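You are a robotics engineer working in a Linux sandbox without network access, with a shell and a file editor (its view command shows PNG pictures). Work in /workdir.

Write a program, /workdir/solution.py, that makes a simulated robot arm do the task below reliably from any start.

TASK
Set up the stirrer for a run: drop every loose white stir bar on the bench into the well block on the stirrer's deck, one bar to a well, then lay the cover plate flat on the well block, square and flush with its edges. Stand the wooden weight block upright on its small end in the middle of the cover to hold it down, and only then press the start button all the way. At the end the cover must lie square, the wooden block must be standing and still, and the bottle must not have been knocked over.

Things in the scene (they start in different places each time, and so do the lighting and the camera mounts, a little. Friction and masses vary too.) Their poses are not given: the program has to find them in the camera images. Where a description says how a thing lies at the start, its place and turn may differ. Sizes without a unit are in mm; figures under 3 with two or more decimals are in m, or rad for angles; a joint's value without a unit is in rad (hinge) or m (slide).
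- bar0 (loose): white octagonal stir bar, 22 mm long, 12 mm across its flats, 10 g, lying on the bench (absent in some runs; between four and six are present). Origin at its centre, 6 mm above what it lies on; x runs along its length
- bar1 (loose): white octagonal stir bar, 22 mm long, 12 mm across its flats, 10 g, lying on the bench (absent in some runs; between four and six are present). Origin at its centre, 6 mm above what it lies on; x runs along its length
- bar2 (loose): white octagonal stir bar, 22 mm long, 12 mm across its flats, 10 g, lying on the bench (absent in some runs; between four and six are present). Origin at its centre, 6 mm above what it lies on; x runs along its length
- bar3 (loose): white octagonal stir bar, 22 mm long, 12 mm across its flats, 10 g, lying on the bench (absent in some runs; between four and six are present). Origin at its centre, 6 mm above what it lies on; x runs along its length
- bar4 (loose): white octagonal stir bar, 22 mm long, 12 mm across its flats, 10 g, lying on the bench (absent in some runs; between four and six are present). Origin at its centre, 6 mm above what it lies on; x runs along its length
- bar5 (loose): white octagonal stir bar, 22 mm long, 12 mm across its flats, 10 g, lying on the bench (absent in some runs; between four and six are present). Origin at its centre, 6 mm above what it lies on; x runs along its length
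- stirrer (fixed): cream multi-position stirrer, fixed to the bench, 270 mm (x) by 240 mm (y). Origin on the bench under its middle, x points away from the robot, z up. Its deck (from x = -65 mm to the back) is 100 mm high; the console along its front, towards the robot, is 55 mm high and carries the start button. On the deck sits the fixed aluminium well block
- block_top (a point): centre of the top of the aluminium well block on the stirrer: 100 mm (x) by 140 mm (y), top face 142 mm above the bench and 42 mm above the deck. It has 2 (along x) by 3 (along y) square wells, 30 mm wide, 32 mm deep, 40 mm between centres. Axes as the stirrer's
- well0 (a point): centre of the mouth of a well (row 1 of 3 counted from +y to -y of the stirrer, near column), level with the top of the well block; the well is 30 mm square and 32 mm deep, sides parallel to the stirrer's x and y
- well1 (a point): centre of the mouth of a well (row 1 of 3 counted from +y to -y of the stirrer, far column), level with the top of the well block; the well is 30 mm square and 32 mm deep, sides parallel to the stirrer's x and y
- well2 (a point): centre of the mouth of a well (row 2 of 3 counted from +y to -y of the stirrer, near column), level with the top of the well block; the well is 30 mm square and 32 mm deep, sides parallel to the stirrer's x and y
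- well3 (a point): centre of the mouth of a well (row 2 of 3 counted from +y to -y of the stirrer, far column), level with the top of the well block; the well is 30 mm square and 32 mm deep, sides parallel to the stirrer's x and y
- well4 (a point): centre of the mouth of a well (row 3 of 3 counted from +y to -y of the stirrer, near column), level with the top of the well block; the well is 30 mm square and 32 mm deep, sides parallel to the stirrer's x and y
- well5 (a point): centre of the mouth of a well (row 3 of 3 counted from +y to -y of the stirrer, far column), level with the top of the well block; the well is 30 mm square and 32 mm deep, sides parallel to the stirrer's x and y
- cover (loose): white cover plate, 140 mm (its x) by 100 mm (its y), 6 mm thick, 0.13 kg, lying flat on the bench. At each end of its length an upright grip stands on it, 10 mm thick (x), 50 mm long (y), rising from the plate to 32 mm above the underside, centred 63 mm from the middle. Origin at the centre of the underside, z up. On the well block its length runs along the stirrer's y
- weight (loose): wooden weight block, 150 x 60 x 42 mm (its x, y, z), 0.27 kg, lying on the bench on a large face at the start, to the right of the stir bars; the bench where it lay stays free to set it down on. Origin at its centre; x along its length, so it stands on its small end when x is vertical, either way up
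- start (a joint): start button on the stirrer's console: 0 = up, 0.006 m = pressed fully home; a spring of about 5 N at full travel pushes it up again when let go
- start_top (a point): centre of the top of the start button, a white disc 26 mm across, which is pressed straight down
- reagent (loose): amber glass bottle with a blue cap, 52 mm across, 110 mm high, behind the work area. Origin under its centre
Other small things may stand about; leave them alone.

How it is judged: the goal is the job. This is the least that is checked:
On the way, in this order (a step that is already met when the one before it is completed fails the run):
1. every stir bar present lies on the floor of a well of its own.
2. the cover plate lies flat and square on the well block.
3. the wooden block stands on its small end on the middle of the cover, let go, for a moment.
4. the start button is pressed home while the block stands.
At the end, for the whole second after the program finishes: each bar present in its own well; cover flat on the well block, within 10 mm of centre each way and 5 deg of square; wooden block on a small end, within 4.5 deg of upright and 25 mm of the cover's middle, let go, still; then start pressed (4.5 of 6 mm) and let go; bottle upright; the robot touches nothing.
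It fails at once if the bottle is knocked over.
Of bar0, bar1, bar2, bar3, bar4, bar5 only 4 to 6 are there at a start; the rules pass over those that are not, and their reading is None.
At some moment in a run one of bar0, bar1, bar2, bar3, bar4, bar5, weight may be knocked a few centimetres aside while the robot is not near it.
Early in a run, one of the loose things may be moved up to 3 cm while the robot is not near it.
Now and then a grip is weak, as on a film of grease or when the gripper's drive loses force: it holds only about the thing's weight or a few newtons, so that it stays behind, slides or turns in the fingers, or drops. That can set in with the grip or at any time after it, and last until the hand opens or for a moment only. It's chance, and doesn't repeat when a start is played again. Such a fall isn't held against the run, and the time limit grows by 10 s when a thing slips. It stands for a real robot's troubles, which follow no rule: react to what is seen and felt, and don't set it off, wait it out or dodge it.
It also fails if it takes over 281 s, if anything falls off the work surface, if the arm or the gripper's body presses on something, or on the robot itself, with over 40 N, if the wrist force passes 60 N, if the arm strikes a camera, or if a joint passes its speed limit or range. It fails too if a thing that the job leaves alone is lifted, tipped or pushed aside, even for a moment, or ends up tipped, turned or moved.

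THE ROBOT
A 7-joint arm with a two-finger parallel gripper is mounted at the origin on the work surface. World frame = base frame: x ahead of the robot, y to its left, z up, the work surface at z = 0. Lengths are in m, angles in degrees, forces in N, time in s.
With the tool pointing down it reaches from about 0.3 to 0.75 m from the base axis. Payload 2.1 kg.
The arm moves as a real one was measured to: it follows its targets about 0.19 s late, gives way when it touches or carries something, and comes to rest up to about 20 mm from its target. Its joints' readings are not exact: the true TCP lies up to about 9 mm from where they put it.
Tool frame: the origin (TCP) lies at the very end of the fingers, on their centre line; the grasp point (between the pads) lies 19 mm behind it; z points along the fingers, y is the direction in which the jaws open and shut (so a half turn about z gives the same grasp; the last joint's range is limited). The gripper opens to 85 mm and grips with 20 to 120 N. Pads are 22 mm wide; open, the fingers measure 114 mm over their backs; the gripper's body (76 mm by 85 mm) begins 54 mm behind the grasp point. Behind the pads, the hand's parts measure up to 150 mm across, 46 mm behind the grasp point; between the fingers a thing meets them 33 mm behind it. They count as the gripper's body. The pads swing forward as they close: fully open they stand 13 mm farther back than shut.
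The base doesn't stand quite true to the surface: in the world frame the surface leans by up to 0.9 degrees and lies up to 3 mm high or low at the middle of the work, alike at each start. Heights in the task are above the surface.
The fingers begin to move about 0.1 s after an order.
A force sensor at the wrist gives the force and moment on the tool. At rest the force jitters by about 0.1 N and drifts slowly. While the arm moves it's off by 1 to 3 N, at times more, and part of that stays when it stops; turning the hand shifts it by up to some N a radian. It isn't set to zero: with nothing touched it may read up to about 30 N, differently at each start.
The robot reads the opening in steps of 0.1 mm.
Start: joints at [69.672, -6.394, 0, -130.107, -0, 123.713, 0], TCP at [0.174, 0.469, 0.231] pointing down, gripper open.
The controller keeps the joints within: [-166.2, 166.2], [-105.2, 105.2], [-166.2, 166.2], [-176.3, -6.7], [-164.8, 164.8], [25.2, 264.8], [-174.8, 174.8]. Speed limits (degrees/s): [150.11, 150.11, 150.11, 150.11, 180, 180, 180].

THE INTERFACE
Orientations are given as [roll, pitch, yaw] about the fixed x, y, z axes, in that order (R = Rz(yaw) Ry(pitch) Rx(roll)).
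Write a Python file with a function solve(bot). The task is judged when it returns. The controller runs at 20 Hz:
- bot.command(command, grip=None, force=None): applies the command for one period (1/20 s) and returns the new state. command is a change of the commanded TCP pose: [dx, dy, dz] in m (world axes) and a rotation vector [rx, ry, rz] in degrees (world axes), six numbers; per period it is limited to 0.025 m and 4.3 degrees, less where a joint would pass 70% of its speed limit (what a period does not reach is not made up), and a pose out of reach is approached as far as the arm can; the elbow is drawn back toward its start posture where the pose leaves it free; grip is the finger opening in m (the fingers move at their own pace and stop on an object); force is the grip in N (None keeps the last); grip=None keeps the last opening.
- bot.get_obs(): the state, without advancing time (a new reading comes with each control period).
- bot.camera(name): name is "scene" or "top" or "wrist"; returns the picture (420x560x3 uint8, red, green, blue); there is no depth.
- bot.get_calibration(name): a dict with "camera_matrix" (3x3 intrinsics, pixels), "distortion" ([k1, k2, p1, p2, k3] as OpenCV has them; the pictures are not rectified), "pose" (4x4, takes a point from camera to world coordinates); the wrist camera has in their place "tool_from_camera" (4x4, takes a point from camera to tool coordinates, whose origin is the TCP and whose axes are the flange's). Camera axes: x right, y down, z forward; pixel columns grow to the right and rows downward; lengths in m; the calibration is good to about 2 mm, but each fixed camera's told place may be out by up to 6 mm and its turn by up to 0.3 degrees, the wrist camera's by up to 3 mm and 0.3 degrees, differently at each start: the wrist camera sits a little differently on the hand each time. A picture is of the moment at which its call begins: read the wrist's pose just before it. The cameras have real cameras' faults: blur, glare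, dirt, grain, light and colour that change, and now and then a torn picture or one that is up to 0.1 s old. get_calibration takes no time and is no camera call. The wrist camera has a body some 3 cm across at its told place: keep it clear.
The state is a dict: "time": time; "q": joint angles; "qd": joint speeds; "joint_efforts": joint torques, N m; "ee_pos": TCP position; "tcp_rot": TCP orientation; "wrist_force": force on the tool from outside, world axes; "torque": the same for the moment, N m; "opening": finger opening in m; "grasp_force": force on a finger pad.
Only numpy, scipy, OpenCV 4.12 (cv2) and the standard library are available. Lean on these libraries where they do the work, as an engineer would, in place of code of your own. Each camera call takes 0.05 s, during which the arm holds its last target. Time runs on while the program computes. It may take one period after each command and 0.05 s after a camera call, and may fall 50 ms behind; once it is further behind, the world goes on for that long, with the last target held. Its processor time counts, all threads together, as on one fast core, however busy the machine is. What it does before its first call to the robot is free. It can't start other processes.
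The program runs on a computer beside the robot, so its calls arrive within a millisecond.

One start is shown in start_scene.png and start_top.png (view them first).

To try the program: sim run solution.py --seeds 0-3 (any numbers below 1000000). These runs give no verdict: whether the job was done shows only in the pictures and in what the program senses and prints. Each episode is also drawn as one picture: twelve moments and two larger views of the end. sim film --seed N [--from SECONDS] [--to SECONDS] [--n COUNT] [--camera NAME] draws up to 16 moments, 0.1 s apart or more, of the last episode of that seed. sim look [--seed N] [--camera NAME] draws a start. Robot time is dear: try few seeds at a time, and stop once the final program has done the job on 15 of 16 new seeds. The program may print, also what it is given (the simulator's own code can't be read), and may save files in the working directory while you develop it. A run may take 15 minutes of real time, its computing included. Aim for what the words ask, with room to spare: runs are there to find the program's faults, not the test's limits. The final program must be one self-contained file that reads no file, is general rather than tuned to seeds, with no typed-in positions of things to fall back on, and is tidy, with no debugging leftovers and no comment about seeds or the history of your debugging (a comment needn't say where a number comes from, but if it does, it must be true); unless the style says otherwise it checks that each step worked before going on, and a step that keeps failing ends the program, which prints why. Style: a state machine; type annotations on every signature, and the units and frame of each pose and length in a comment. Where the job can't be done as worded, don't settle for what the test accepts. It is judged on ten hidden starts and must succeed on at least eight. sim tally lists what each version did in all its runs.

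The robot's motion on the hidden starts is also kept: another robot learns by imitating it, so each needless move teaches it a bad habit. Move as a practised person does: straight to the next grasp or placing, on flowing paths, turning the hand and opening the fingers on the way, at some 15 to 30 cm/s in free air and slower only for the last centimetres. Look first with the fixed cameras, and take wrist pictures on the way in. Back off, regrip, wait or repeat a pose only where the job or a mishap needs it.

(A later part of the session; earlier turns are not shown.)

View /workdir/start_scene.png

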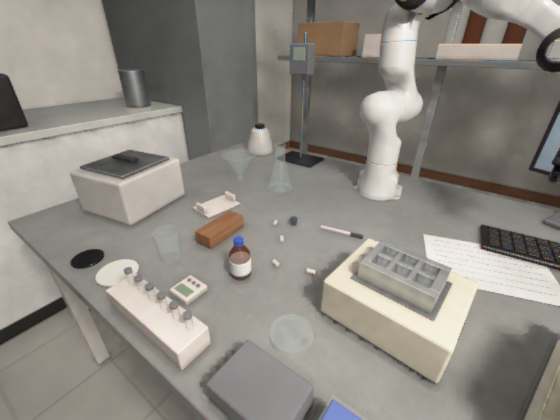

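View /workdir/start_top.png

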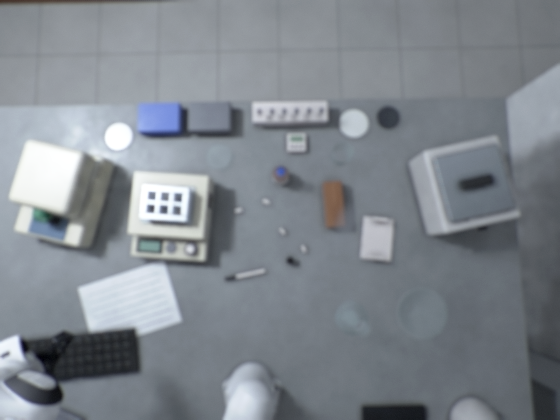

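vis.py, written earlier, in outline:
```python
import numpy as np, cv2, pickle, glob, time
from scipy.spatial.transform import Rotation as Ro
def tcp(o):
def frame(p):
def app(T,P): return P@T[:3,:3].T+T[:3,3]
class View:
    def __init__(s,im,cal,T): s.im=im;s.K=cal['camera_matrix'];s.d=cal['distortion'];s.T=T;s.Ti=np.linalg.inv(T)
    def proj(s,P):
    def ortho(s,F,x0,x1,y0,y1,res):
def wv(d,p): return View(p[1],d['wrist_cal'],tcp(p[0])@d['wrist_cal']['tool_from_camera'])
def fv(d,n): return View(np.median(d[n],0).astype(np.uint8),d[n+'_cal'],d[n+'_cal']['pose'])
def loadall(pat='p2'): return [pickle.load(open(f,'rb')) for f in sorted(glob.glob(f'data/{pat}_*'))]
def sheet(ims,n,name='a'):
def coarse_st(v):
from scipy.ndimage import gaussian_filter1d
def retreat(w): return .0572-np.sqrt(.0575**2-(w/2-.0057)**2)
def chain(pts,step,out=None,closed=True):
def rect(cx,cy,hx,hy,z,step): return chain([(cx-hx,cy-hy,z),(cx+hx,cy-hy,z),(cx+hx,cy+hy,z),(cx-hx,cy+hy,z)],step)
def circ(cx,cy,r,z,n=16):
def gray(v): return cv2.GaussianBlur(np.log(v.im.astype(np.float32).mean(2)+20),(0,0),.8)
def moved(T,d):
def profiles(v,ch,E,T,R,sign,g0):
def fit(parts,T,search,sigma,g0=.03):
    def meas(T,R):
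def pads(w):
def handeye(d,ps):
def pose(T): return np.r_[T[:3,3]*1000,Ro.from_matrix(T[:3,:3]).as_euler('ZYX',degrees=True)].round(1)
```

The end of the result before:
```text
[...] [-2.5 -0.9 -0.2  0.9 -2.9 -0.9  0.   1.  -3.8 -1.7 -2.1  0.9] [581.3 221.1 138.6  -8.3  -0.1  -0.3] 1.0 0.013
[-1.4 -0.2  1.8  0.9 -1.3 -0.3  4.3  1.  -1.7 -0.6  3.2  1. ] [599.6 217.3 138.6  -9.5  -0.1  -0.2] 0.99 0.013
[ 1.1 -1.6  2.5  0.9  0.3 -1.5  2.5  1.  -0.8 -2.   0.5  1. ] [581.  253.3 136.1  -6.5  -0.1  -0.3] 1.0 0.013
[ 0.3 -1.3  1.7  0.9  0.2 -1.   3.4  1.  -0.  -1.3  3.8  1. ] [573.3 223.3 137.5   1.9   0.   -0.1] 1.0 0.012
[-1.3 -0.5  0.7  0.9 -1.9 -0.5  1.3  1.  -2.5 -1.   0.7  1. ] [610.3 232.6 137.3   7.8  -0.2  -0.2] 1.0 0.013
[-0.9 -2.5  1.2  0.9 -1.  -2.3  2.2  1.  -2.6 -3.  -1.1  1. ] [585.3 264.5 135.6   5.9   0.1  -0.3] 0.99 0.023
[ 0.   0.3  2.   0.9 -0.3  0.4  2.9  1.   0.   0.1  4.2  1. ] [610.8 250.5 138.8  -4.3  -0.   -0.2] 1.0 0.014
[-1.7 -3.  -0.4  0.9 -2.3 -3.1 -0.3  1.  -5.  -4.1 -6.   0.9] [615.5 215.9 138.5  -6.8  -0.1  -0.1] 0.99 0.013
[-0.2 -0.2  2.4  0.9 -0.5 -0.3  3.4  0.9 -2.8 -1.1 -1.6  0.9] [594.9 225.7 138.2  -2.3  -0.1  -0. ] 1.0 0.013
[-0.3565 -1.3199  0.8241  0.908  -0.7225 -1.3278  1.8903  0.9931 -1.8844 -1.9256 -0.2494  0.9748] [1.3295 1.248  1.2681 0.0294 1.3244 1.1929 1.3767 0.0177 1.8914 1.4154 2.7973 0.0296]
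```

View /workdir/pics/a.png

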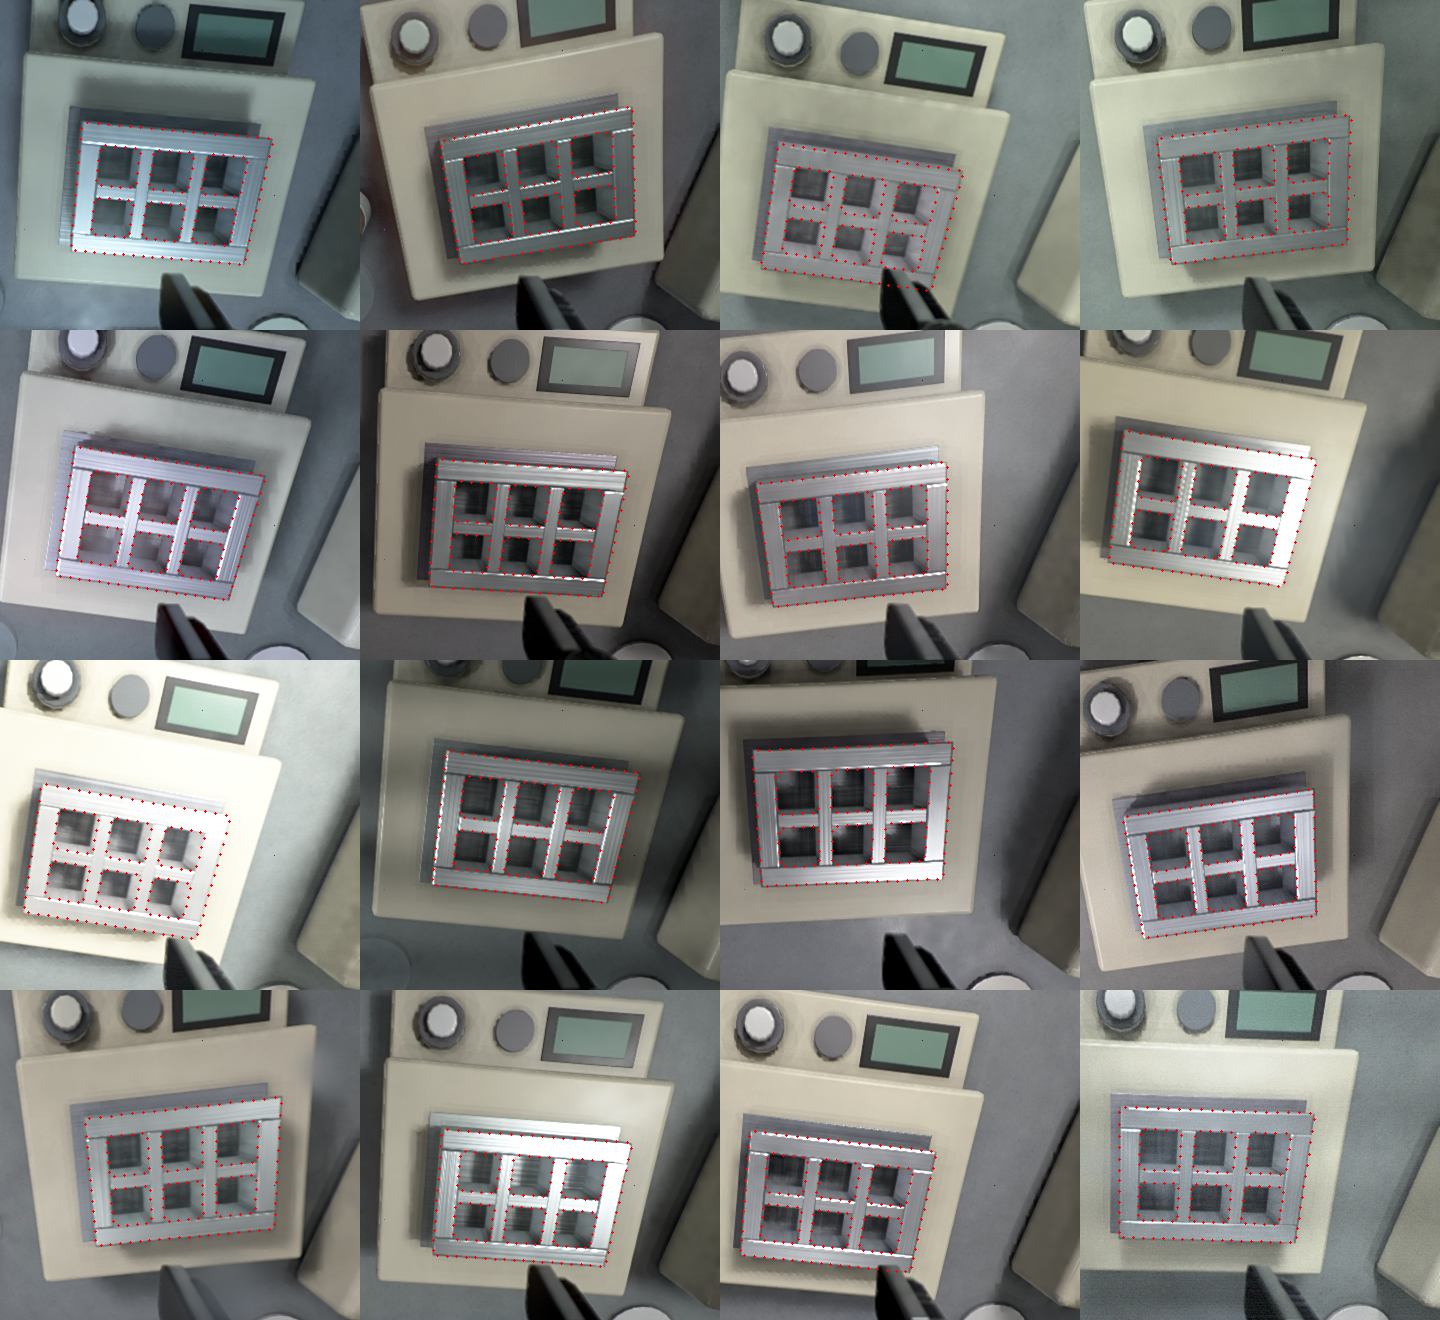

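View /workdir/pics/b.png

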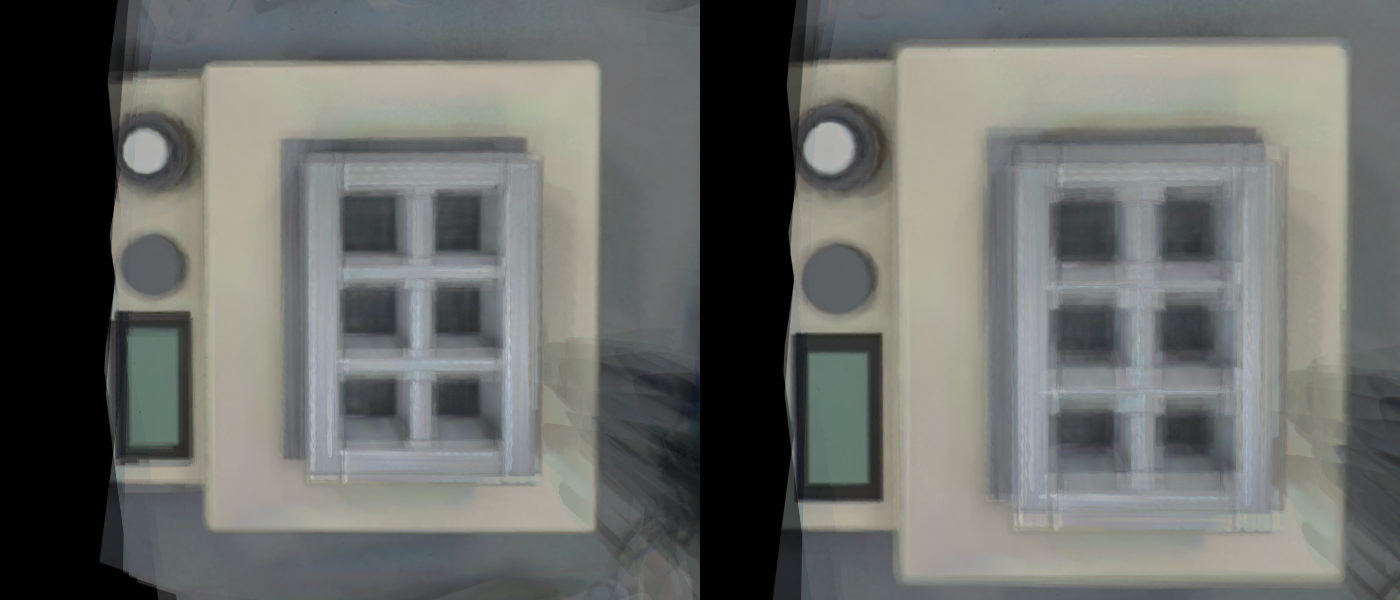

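```bash
cd /workdir; cat > v4.py <<'E'
from vis import *
import copy
B=[];Lc=[];Kn=[];ims=[]
for d in loadall()+loadall('p1'):
    ps=d.get('mv',[])+d['pics']
    h,q=handeye(d,[p for p in ps if abs(p[0]['opening']-.0852)<.001]);d['wrist_cal']['tool_from_camera'][:3,3]+=h
    b=coarse_st(fv(d,'top'));T0=None;vs=[]
    for p in d['pics'][:1]+ps:
        v=wv(d,p);u=v.proj(np.array([b[1],b[2],.142]))
        if not(40<u[0]<520 and 40<u[1]<330) or p[0]['ee_pos'][1]<.1: continue
        T,q=fit([(v,gray(v),BLOCK,0)],frame([b[1],b[2],.142,b[3],0,0]),[.022,.022,0,0,0,6],[.01,.01,.005,.5,.5,3])
        if T0 is None:T0=T
        if len(B) in(0,1,16,17):print(p[0]['ee_pos'].round(3),np.abs(p[0]['qd']).max().round(),pose(T)-pose(T0),round(q,2))
        if q>.85 and np.linalg.norm(T[:3,3]-T0[:3,3])<.008: v.T=np.linalg.inv(T)@v.T;v.Ti=np.linalg.inv(v.T);vs.append(v)
    def go(E,p,sg):
        T,q=fit([(v,gray(v),E,sg) for v in vs],frame([*p,0,0,0]),[.008,.008,.012,0,0,0],[.005,.005,.005,0,0,0]);return np.r_[T[:3,3]*1000,q]
    B.append(go(circ(0,0,.013,0,24),(-.135,-.078,-.072),-1));Lc.append(go(rect(0,0,.022,.041,0,.006),(-.133,.058,-.087),1));Kn.append(go(circ(0,0,.018,0,24),(-.133,-.01,-.085),1))
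    print(len(vs),B[-1].round(1),Lc[-1].round(1),Kn[-1].round(1))
    if len(B)>16: ims+=[vs[2].ortho(frame([0,0,z,0,0,0]),-.18,-.09,-.13,.13,.00025) for z in(-.072,-.087)]
print(np.median(B,0),np.median(Lc,0),np.median(Kn,0));sheet(ims,4)
E
python3 v4.py
```

View /workdir/pics/a.png

```text
[0.602 0.172 0.272] 5.0 [0. 0. 0. 0. 0. 0.] 1.0
[0.539 0.211 0.258] 31.0 [0.9 2.8 0.3 0.4 0.  0.1] 0.97
[0.594 0.176 0.27 ] 11.0 [ 0.4  0.4 -0.5  0.   0.   0. ] 1.0
[0.598 0.166 0.27 ] 7.0 [ 0.1  0.  -0.2  0.1 -0.1  0. ] 1.0
[0.569 0.142 0.159] 16.0 [-16.6   5.1  -1.3  -0.5   0.    0. ] 0.65
[0.572 0.169 0.166] 5.0 [-17.    3.7   1.8   0.7   0.1  -0.2] 0.71
[0.602 0.172 0.272] 5.0 [0. 0. 0. 0. 0. 0.] 1.0
[0.574 0.172 0.165] 4.0 [-17.1   4.    1.4   0.1   0.1  -0.2] 0.69
5 [-131.5  -75.7  -69.5    1. ] [-130.5   57.8  -86.     1. ] [-130.8  -12.4  -79.6    1. ]
[0.602 0.172 0.271] 6.0 [0. 0. 0. 0. 0. 0.] 1.0
[0.539 0.211 0.258] 31.0 [ 0.   2.1  1.7  0.7 -0.1  0.1] 0.96
[0.594 0.176 0.27 ] 11.0 [ 0.2  0.4 -0.2  0.   0.   0. ] 1.0
[0.598 0.166 0.27 ] 7.0 [ 0.  -0.2 -0.2  0.   0.   0. ] 0.99
[0.572 0.169 0.166] 5.0 [-2.   3.8  1.1  0.4 -0.2 -0.1] 0.9
[0.602 0.172 0.271] 6.0 [0. 0. 0. 0. 0. 0.] 1.0
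[0.574 0.172 0.165] 4.0 [-2.   3.7  1.3  0.5 -0.2 -0.2] 0.94
7 [-132.9  -75.7  -74.7    1. ] [-130.7   56.2  -82.5    1. ] [-129.7  -12.2  -81.5    1. ]
4 [-131.4  -75.7  -76.3    1. ] [-129.7   58.   -87.4    1. ] [-129.3  -10.   -89.     1. ]
7 [-131.9  -76.   -70.3    1. ] [-131.1   56.2  -83.4    1. ] [-129.2  -11.6  -80.6    1. ]
6 [-131.6  -75.5  -67.6    1. ] [-130.6   58.   -86.     1. ] [-130.6  -10.3  -83.8    1. ]
5 [-131.7  -75.2  -68.5    1. ] [-129.5   56.5  -81.4    1. ] [-129.7  -12.3  -81.3    1. ]
5 [-133.3  -76.1  -74.3    1. ] [-130.6   57.2  -81.1    1. ] [-131.3  -12.   -84.1    1. ]
6 [-132.1  -74.4  -64.5    1. ] [-130.2   56.8  -79.7    1. ] [-131.7  -12.1  -83.8    0.9]
5 [-131.5  -75.3  -71.7    1. ] [-129.3   58.1  -85.7    1. ] [-129.1  -11.8  -83.9    1. ]
7 [-131.7  -76.   -67.     1. ] [-130.6   56.1  -81.2    1. ] [-130.3  -11.4  -78.     1. ]
8 [-132.2  -75.5  -67.9    1. ] [-131.7   56.9  -83.3    1. ] [-128.8  -11.6  -81.9    0.9]
7 [-133.9  -76.2  -72.5    1. ] [-132.1   57.7  -82.8    1. ] [-131.3  -10.3  -73.8    0.9]
4 [-134.4  -76.2  -76.4    1. ] [-131.2   55.5  -78.2    1. ] [-129.8  -10.6  -80.5    1. ]
5 [-133.   -74.8  -73.8    1. ] [-129.3   56.6  -79.6    1. ] [-131.2  -10.7  -85.3    1. ]
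5 [-132.   -75.9  -74.1    1. ] [-129.6   57.8  -84.2    1. ] [-128.8  -11.5  -81.1    1. ]
8 [-131.5  -75.7  -68.3    1. ] [-130.2   56.3  -81.8    1. ] [-128.2  -11.7  -79.5    1. ]
[0.481 0.177 0.264] 4.0 [0. 0. 0. 0. 0. 0.] 0.84
[0.481 0.177 0.264] 4.0 [0. 0. 0. 0. 0. 0.] 0.84
[0.526 0.176 0.194] 2.0 [-0.1  1.2 -1.2 -0.7 -0.1  0. ] 0.75
[0.526 0.177 0.194] 1.0 [-6.1 30.4  0.6 -1.3  0.2  0.2] 0.72
[0.53  0.177 0.196] 1.0 [-5.6 31.  -0.3 -1.   0.1  0.3] 0.72
[0.535 0.178 0.196] 0.0 [-5.5 31.1 -1.4 -0.4  0.3  0.4] 0.72
[0.535 0.182 0.196] 0.0 [ 0.2  1.3 -1.6 -0.7  0.   0. ] 0.83
[0.536 0.187 0.196] 0.0 [ 0.2  1.5 -1.7 -0.1  0.   0. ] 0.82
[0.535 0.187 0.191] 0.0 [ 0.1  1.1 -0.9 -0.9 -0.2  0. ] 0.76
Traceback (most recent call last):
  File "/workdir/v4.py", line 17, in <module>
    B.append(go(circ(0,0,.013,0,24),(-.135,-.078,-.072),-1));Lc.append(go(rect(0,0,.022,.041,0,.006),(-.133,.058,-.087),1));Kn.append(go(circ(0,0,.018,0,24),(-.133,-.01,-.085),1))
             ~~^^^^^^^^^^^^^^^^^^^^^^^^^^^^^^^^^^^^^^^^^^^^
  File "/workdir/v4.py", line 16, in go
    T,q=fit([(v,gray(v),E,sg) for v in vs],frame([*p,0,0,0]),[.008,.008,.012,0,0,0],[.005,.005,.005,0,0,0]);return np.r_[T[:3,3]*1000,q]
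        ~~~^^^^^^^^^^^^^^^^^^^^^^^^^^^^^^^^^^^^^^^^^^^^^^^^^^^^^^^^^^^^^^^^^^^^^^^^^^^^^^^^^^^^^^^^^^^^^^^^
  File "/workdir/vis.py", line 70, in fit
    _,J=meas(T,1)
        ~~~~^^^^^
  File "/workdir/vis.py", line 67, in meas
    return np.vstack([a for a,_ in r]),np.vstack([b for _,b in r])
           ~~~~~~~~~^^^^^^^^^^^^^^^^^^
ValueError: need at least one array to concatenate
```

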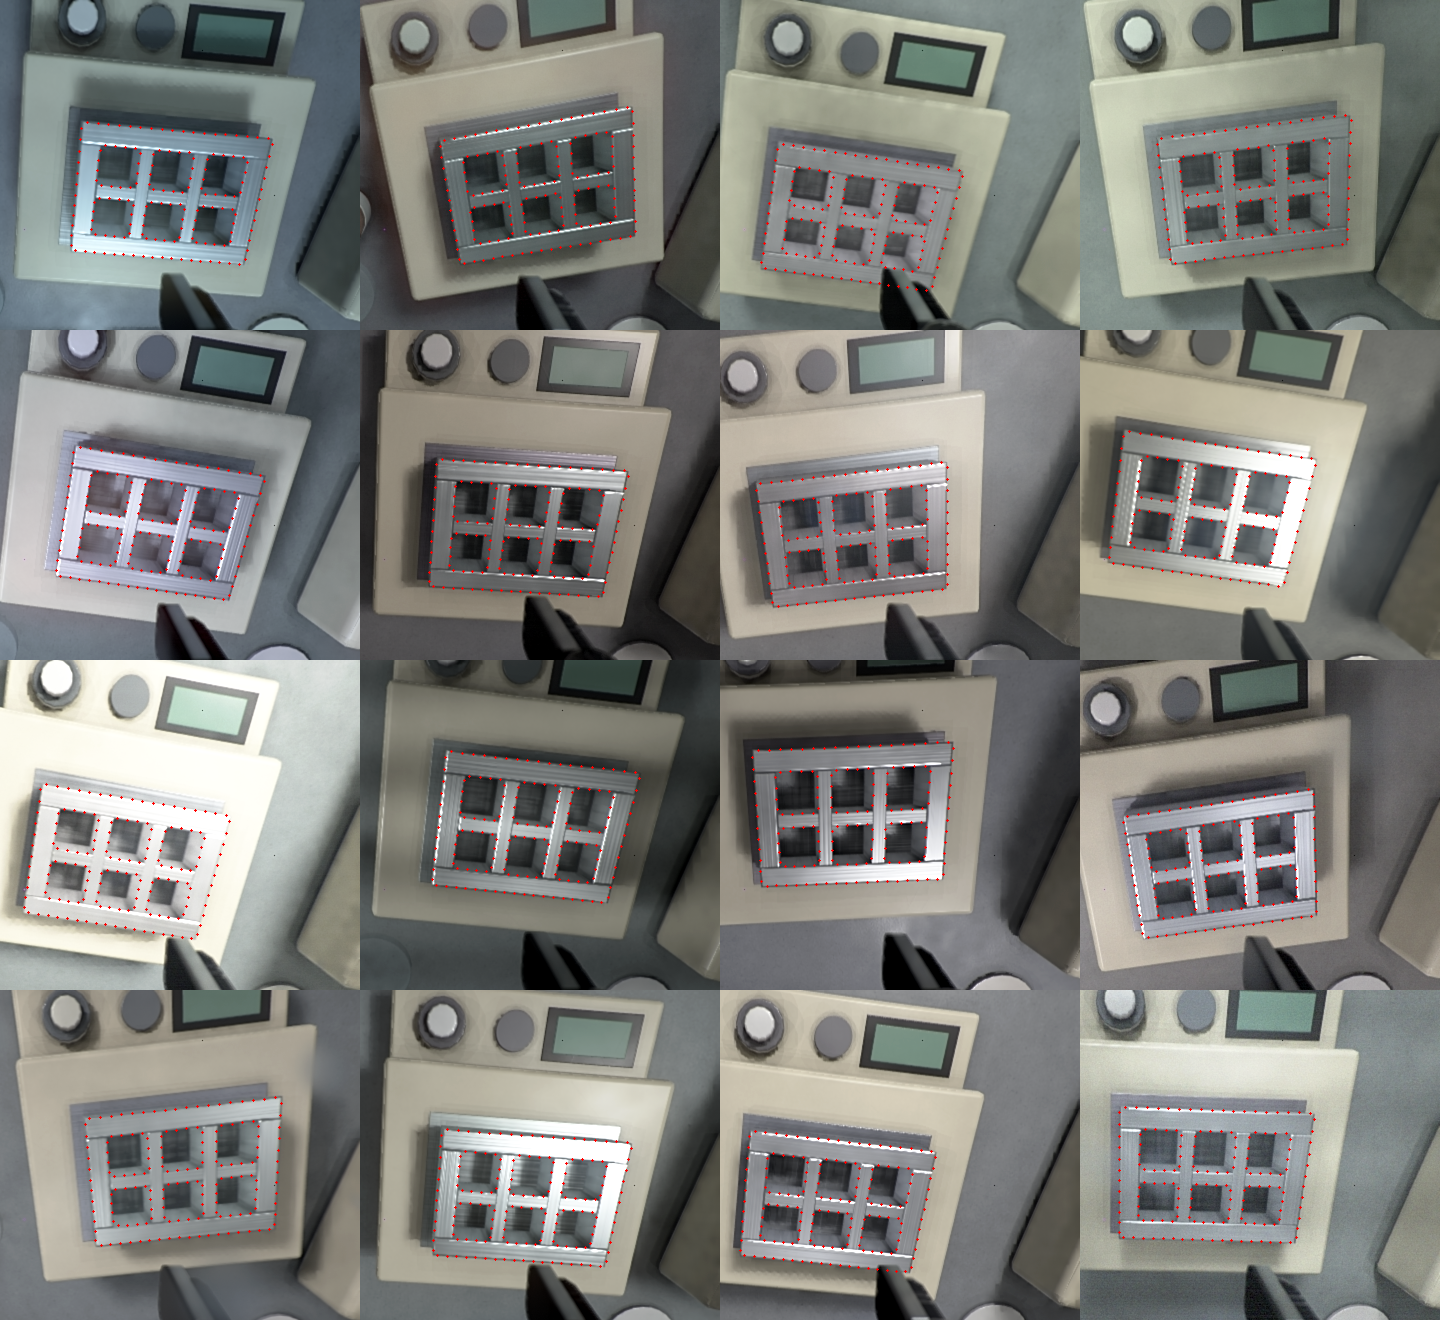

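```bash
cd /workdir; cat >> vis.py <<'E'
import itertools
def corners(lo,hi): return np.array(list(itertools.product(*zip(lo,hi))),float)
def hand_parts(w):
    z=-retreat(w);h=w/2;out=[corners((-.038,-.0425,-.11),(.038,.0425,-.088))]
    def sec(x,y0,y1,z): return [(a,b,z) for a in(-x,x) for b in(y0,y1)]
    for s in(-1,1):
        m=np.array([1,s,1])
        out.append(np.array(sec(.011,h,h+.007,z)+sec(.011,h,h+.0145,z-.012)+sec(.011,h,h+.0145,z-.038))*m)
        out.append(np.array(sec(.014,h+.001,h+.016,z-.036)+sec(.019,h+.001,h+.033,z-.048)+sec(.0195,.007,.068,-.095))*m)
    return out
def hand_mask(d,w,grow=5):
    v=View(None,d['wrist_cal'],d['wrist_cal']['tool_from_camera']);m=np.zeros((420,560),np.uint8)
    for P in hand_parts(w): cv2.fillConvexPoly(m,cv2.convexHull(np.int32(v.proj(P))),1)
    return cv2.dilate(m,np.ones((2*grow+1,)*2,np.uint8))
E
cat > v5.py <<'E'
from vis import *
ims=[]
for d in loadall()[2:9:6]:
    ps=d['mv']+d['pics']
    h,q=handeye(d,[p for p in ps if abs(p[0]['opening']-.0852)<.001]);d['wrist_cal']['tool_from_camera'][:3,3]+=h
    for j in(0,1,4):
        p=d['pics'][j];im=p[1].copy();m=hand_mask(d,p[0]['opening'],0);cv2.drawContours(im,cv2.findContours(m,cv2.RETR_LIST,1)[0],-1,(255,0,0));ims.append(im)
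sheet(ims,3)
D=loadall()
sheet([fv(d,'top').ortho(frame([0,0,.006,0,0,0]),.3,.85,-.6,.15,.002).transpose(1,0,2)[::-1,::-1] for d in D],4,'b')
sheet([fv(d,'scene').ortho(frame([0,0,.006,0,0,0]),.3,.85,-.6,.15,.002).transpose(1,0,2)[::-1,::-1] for d in D],4,'c')
E
python3 v5.py
```

View /workdir/pics/a.png

View /workdir/pics/b.png

View /workdir/pics/c.png

View /workdir/pics/s2.png

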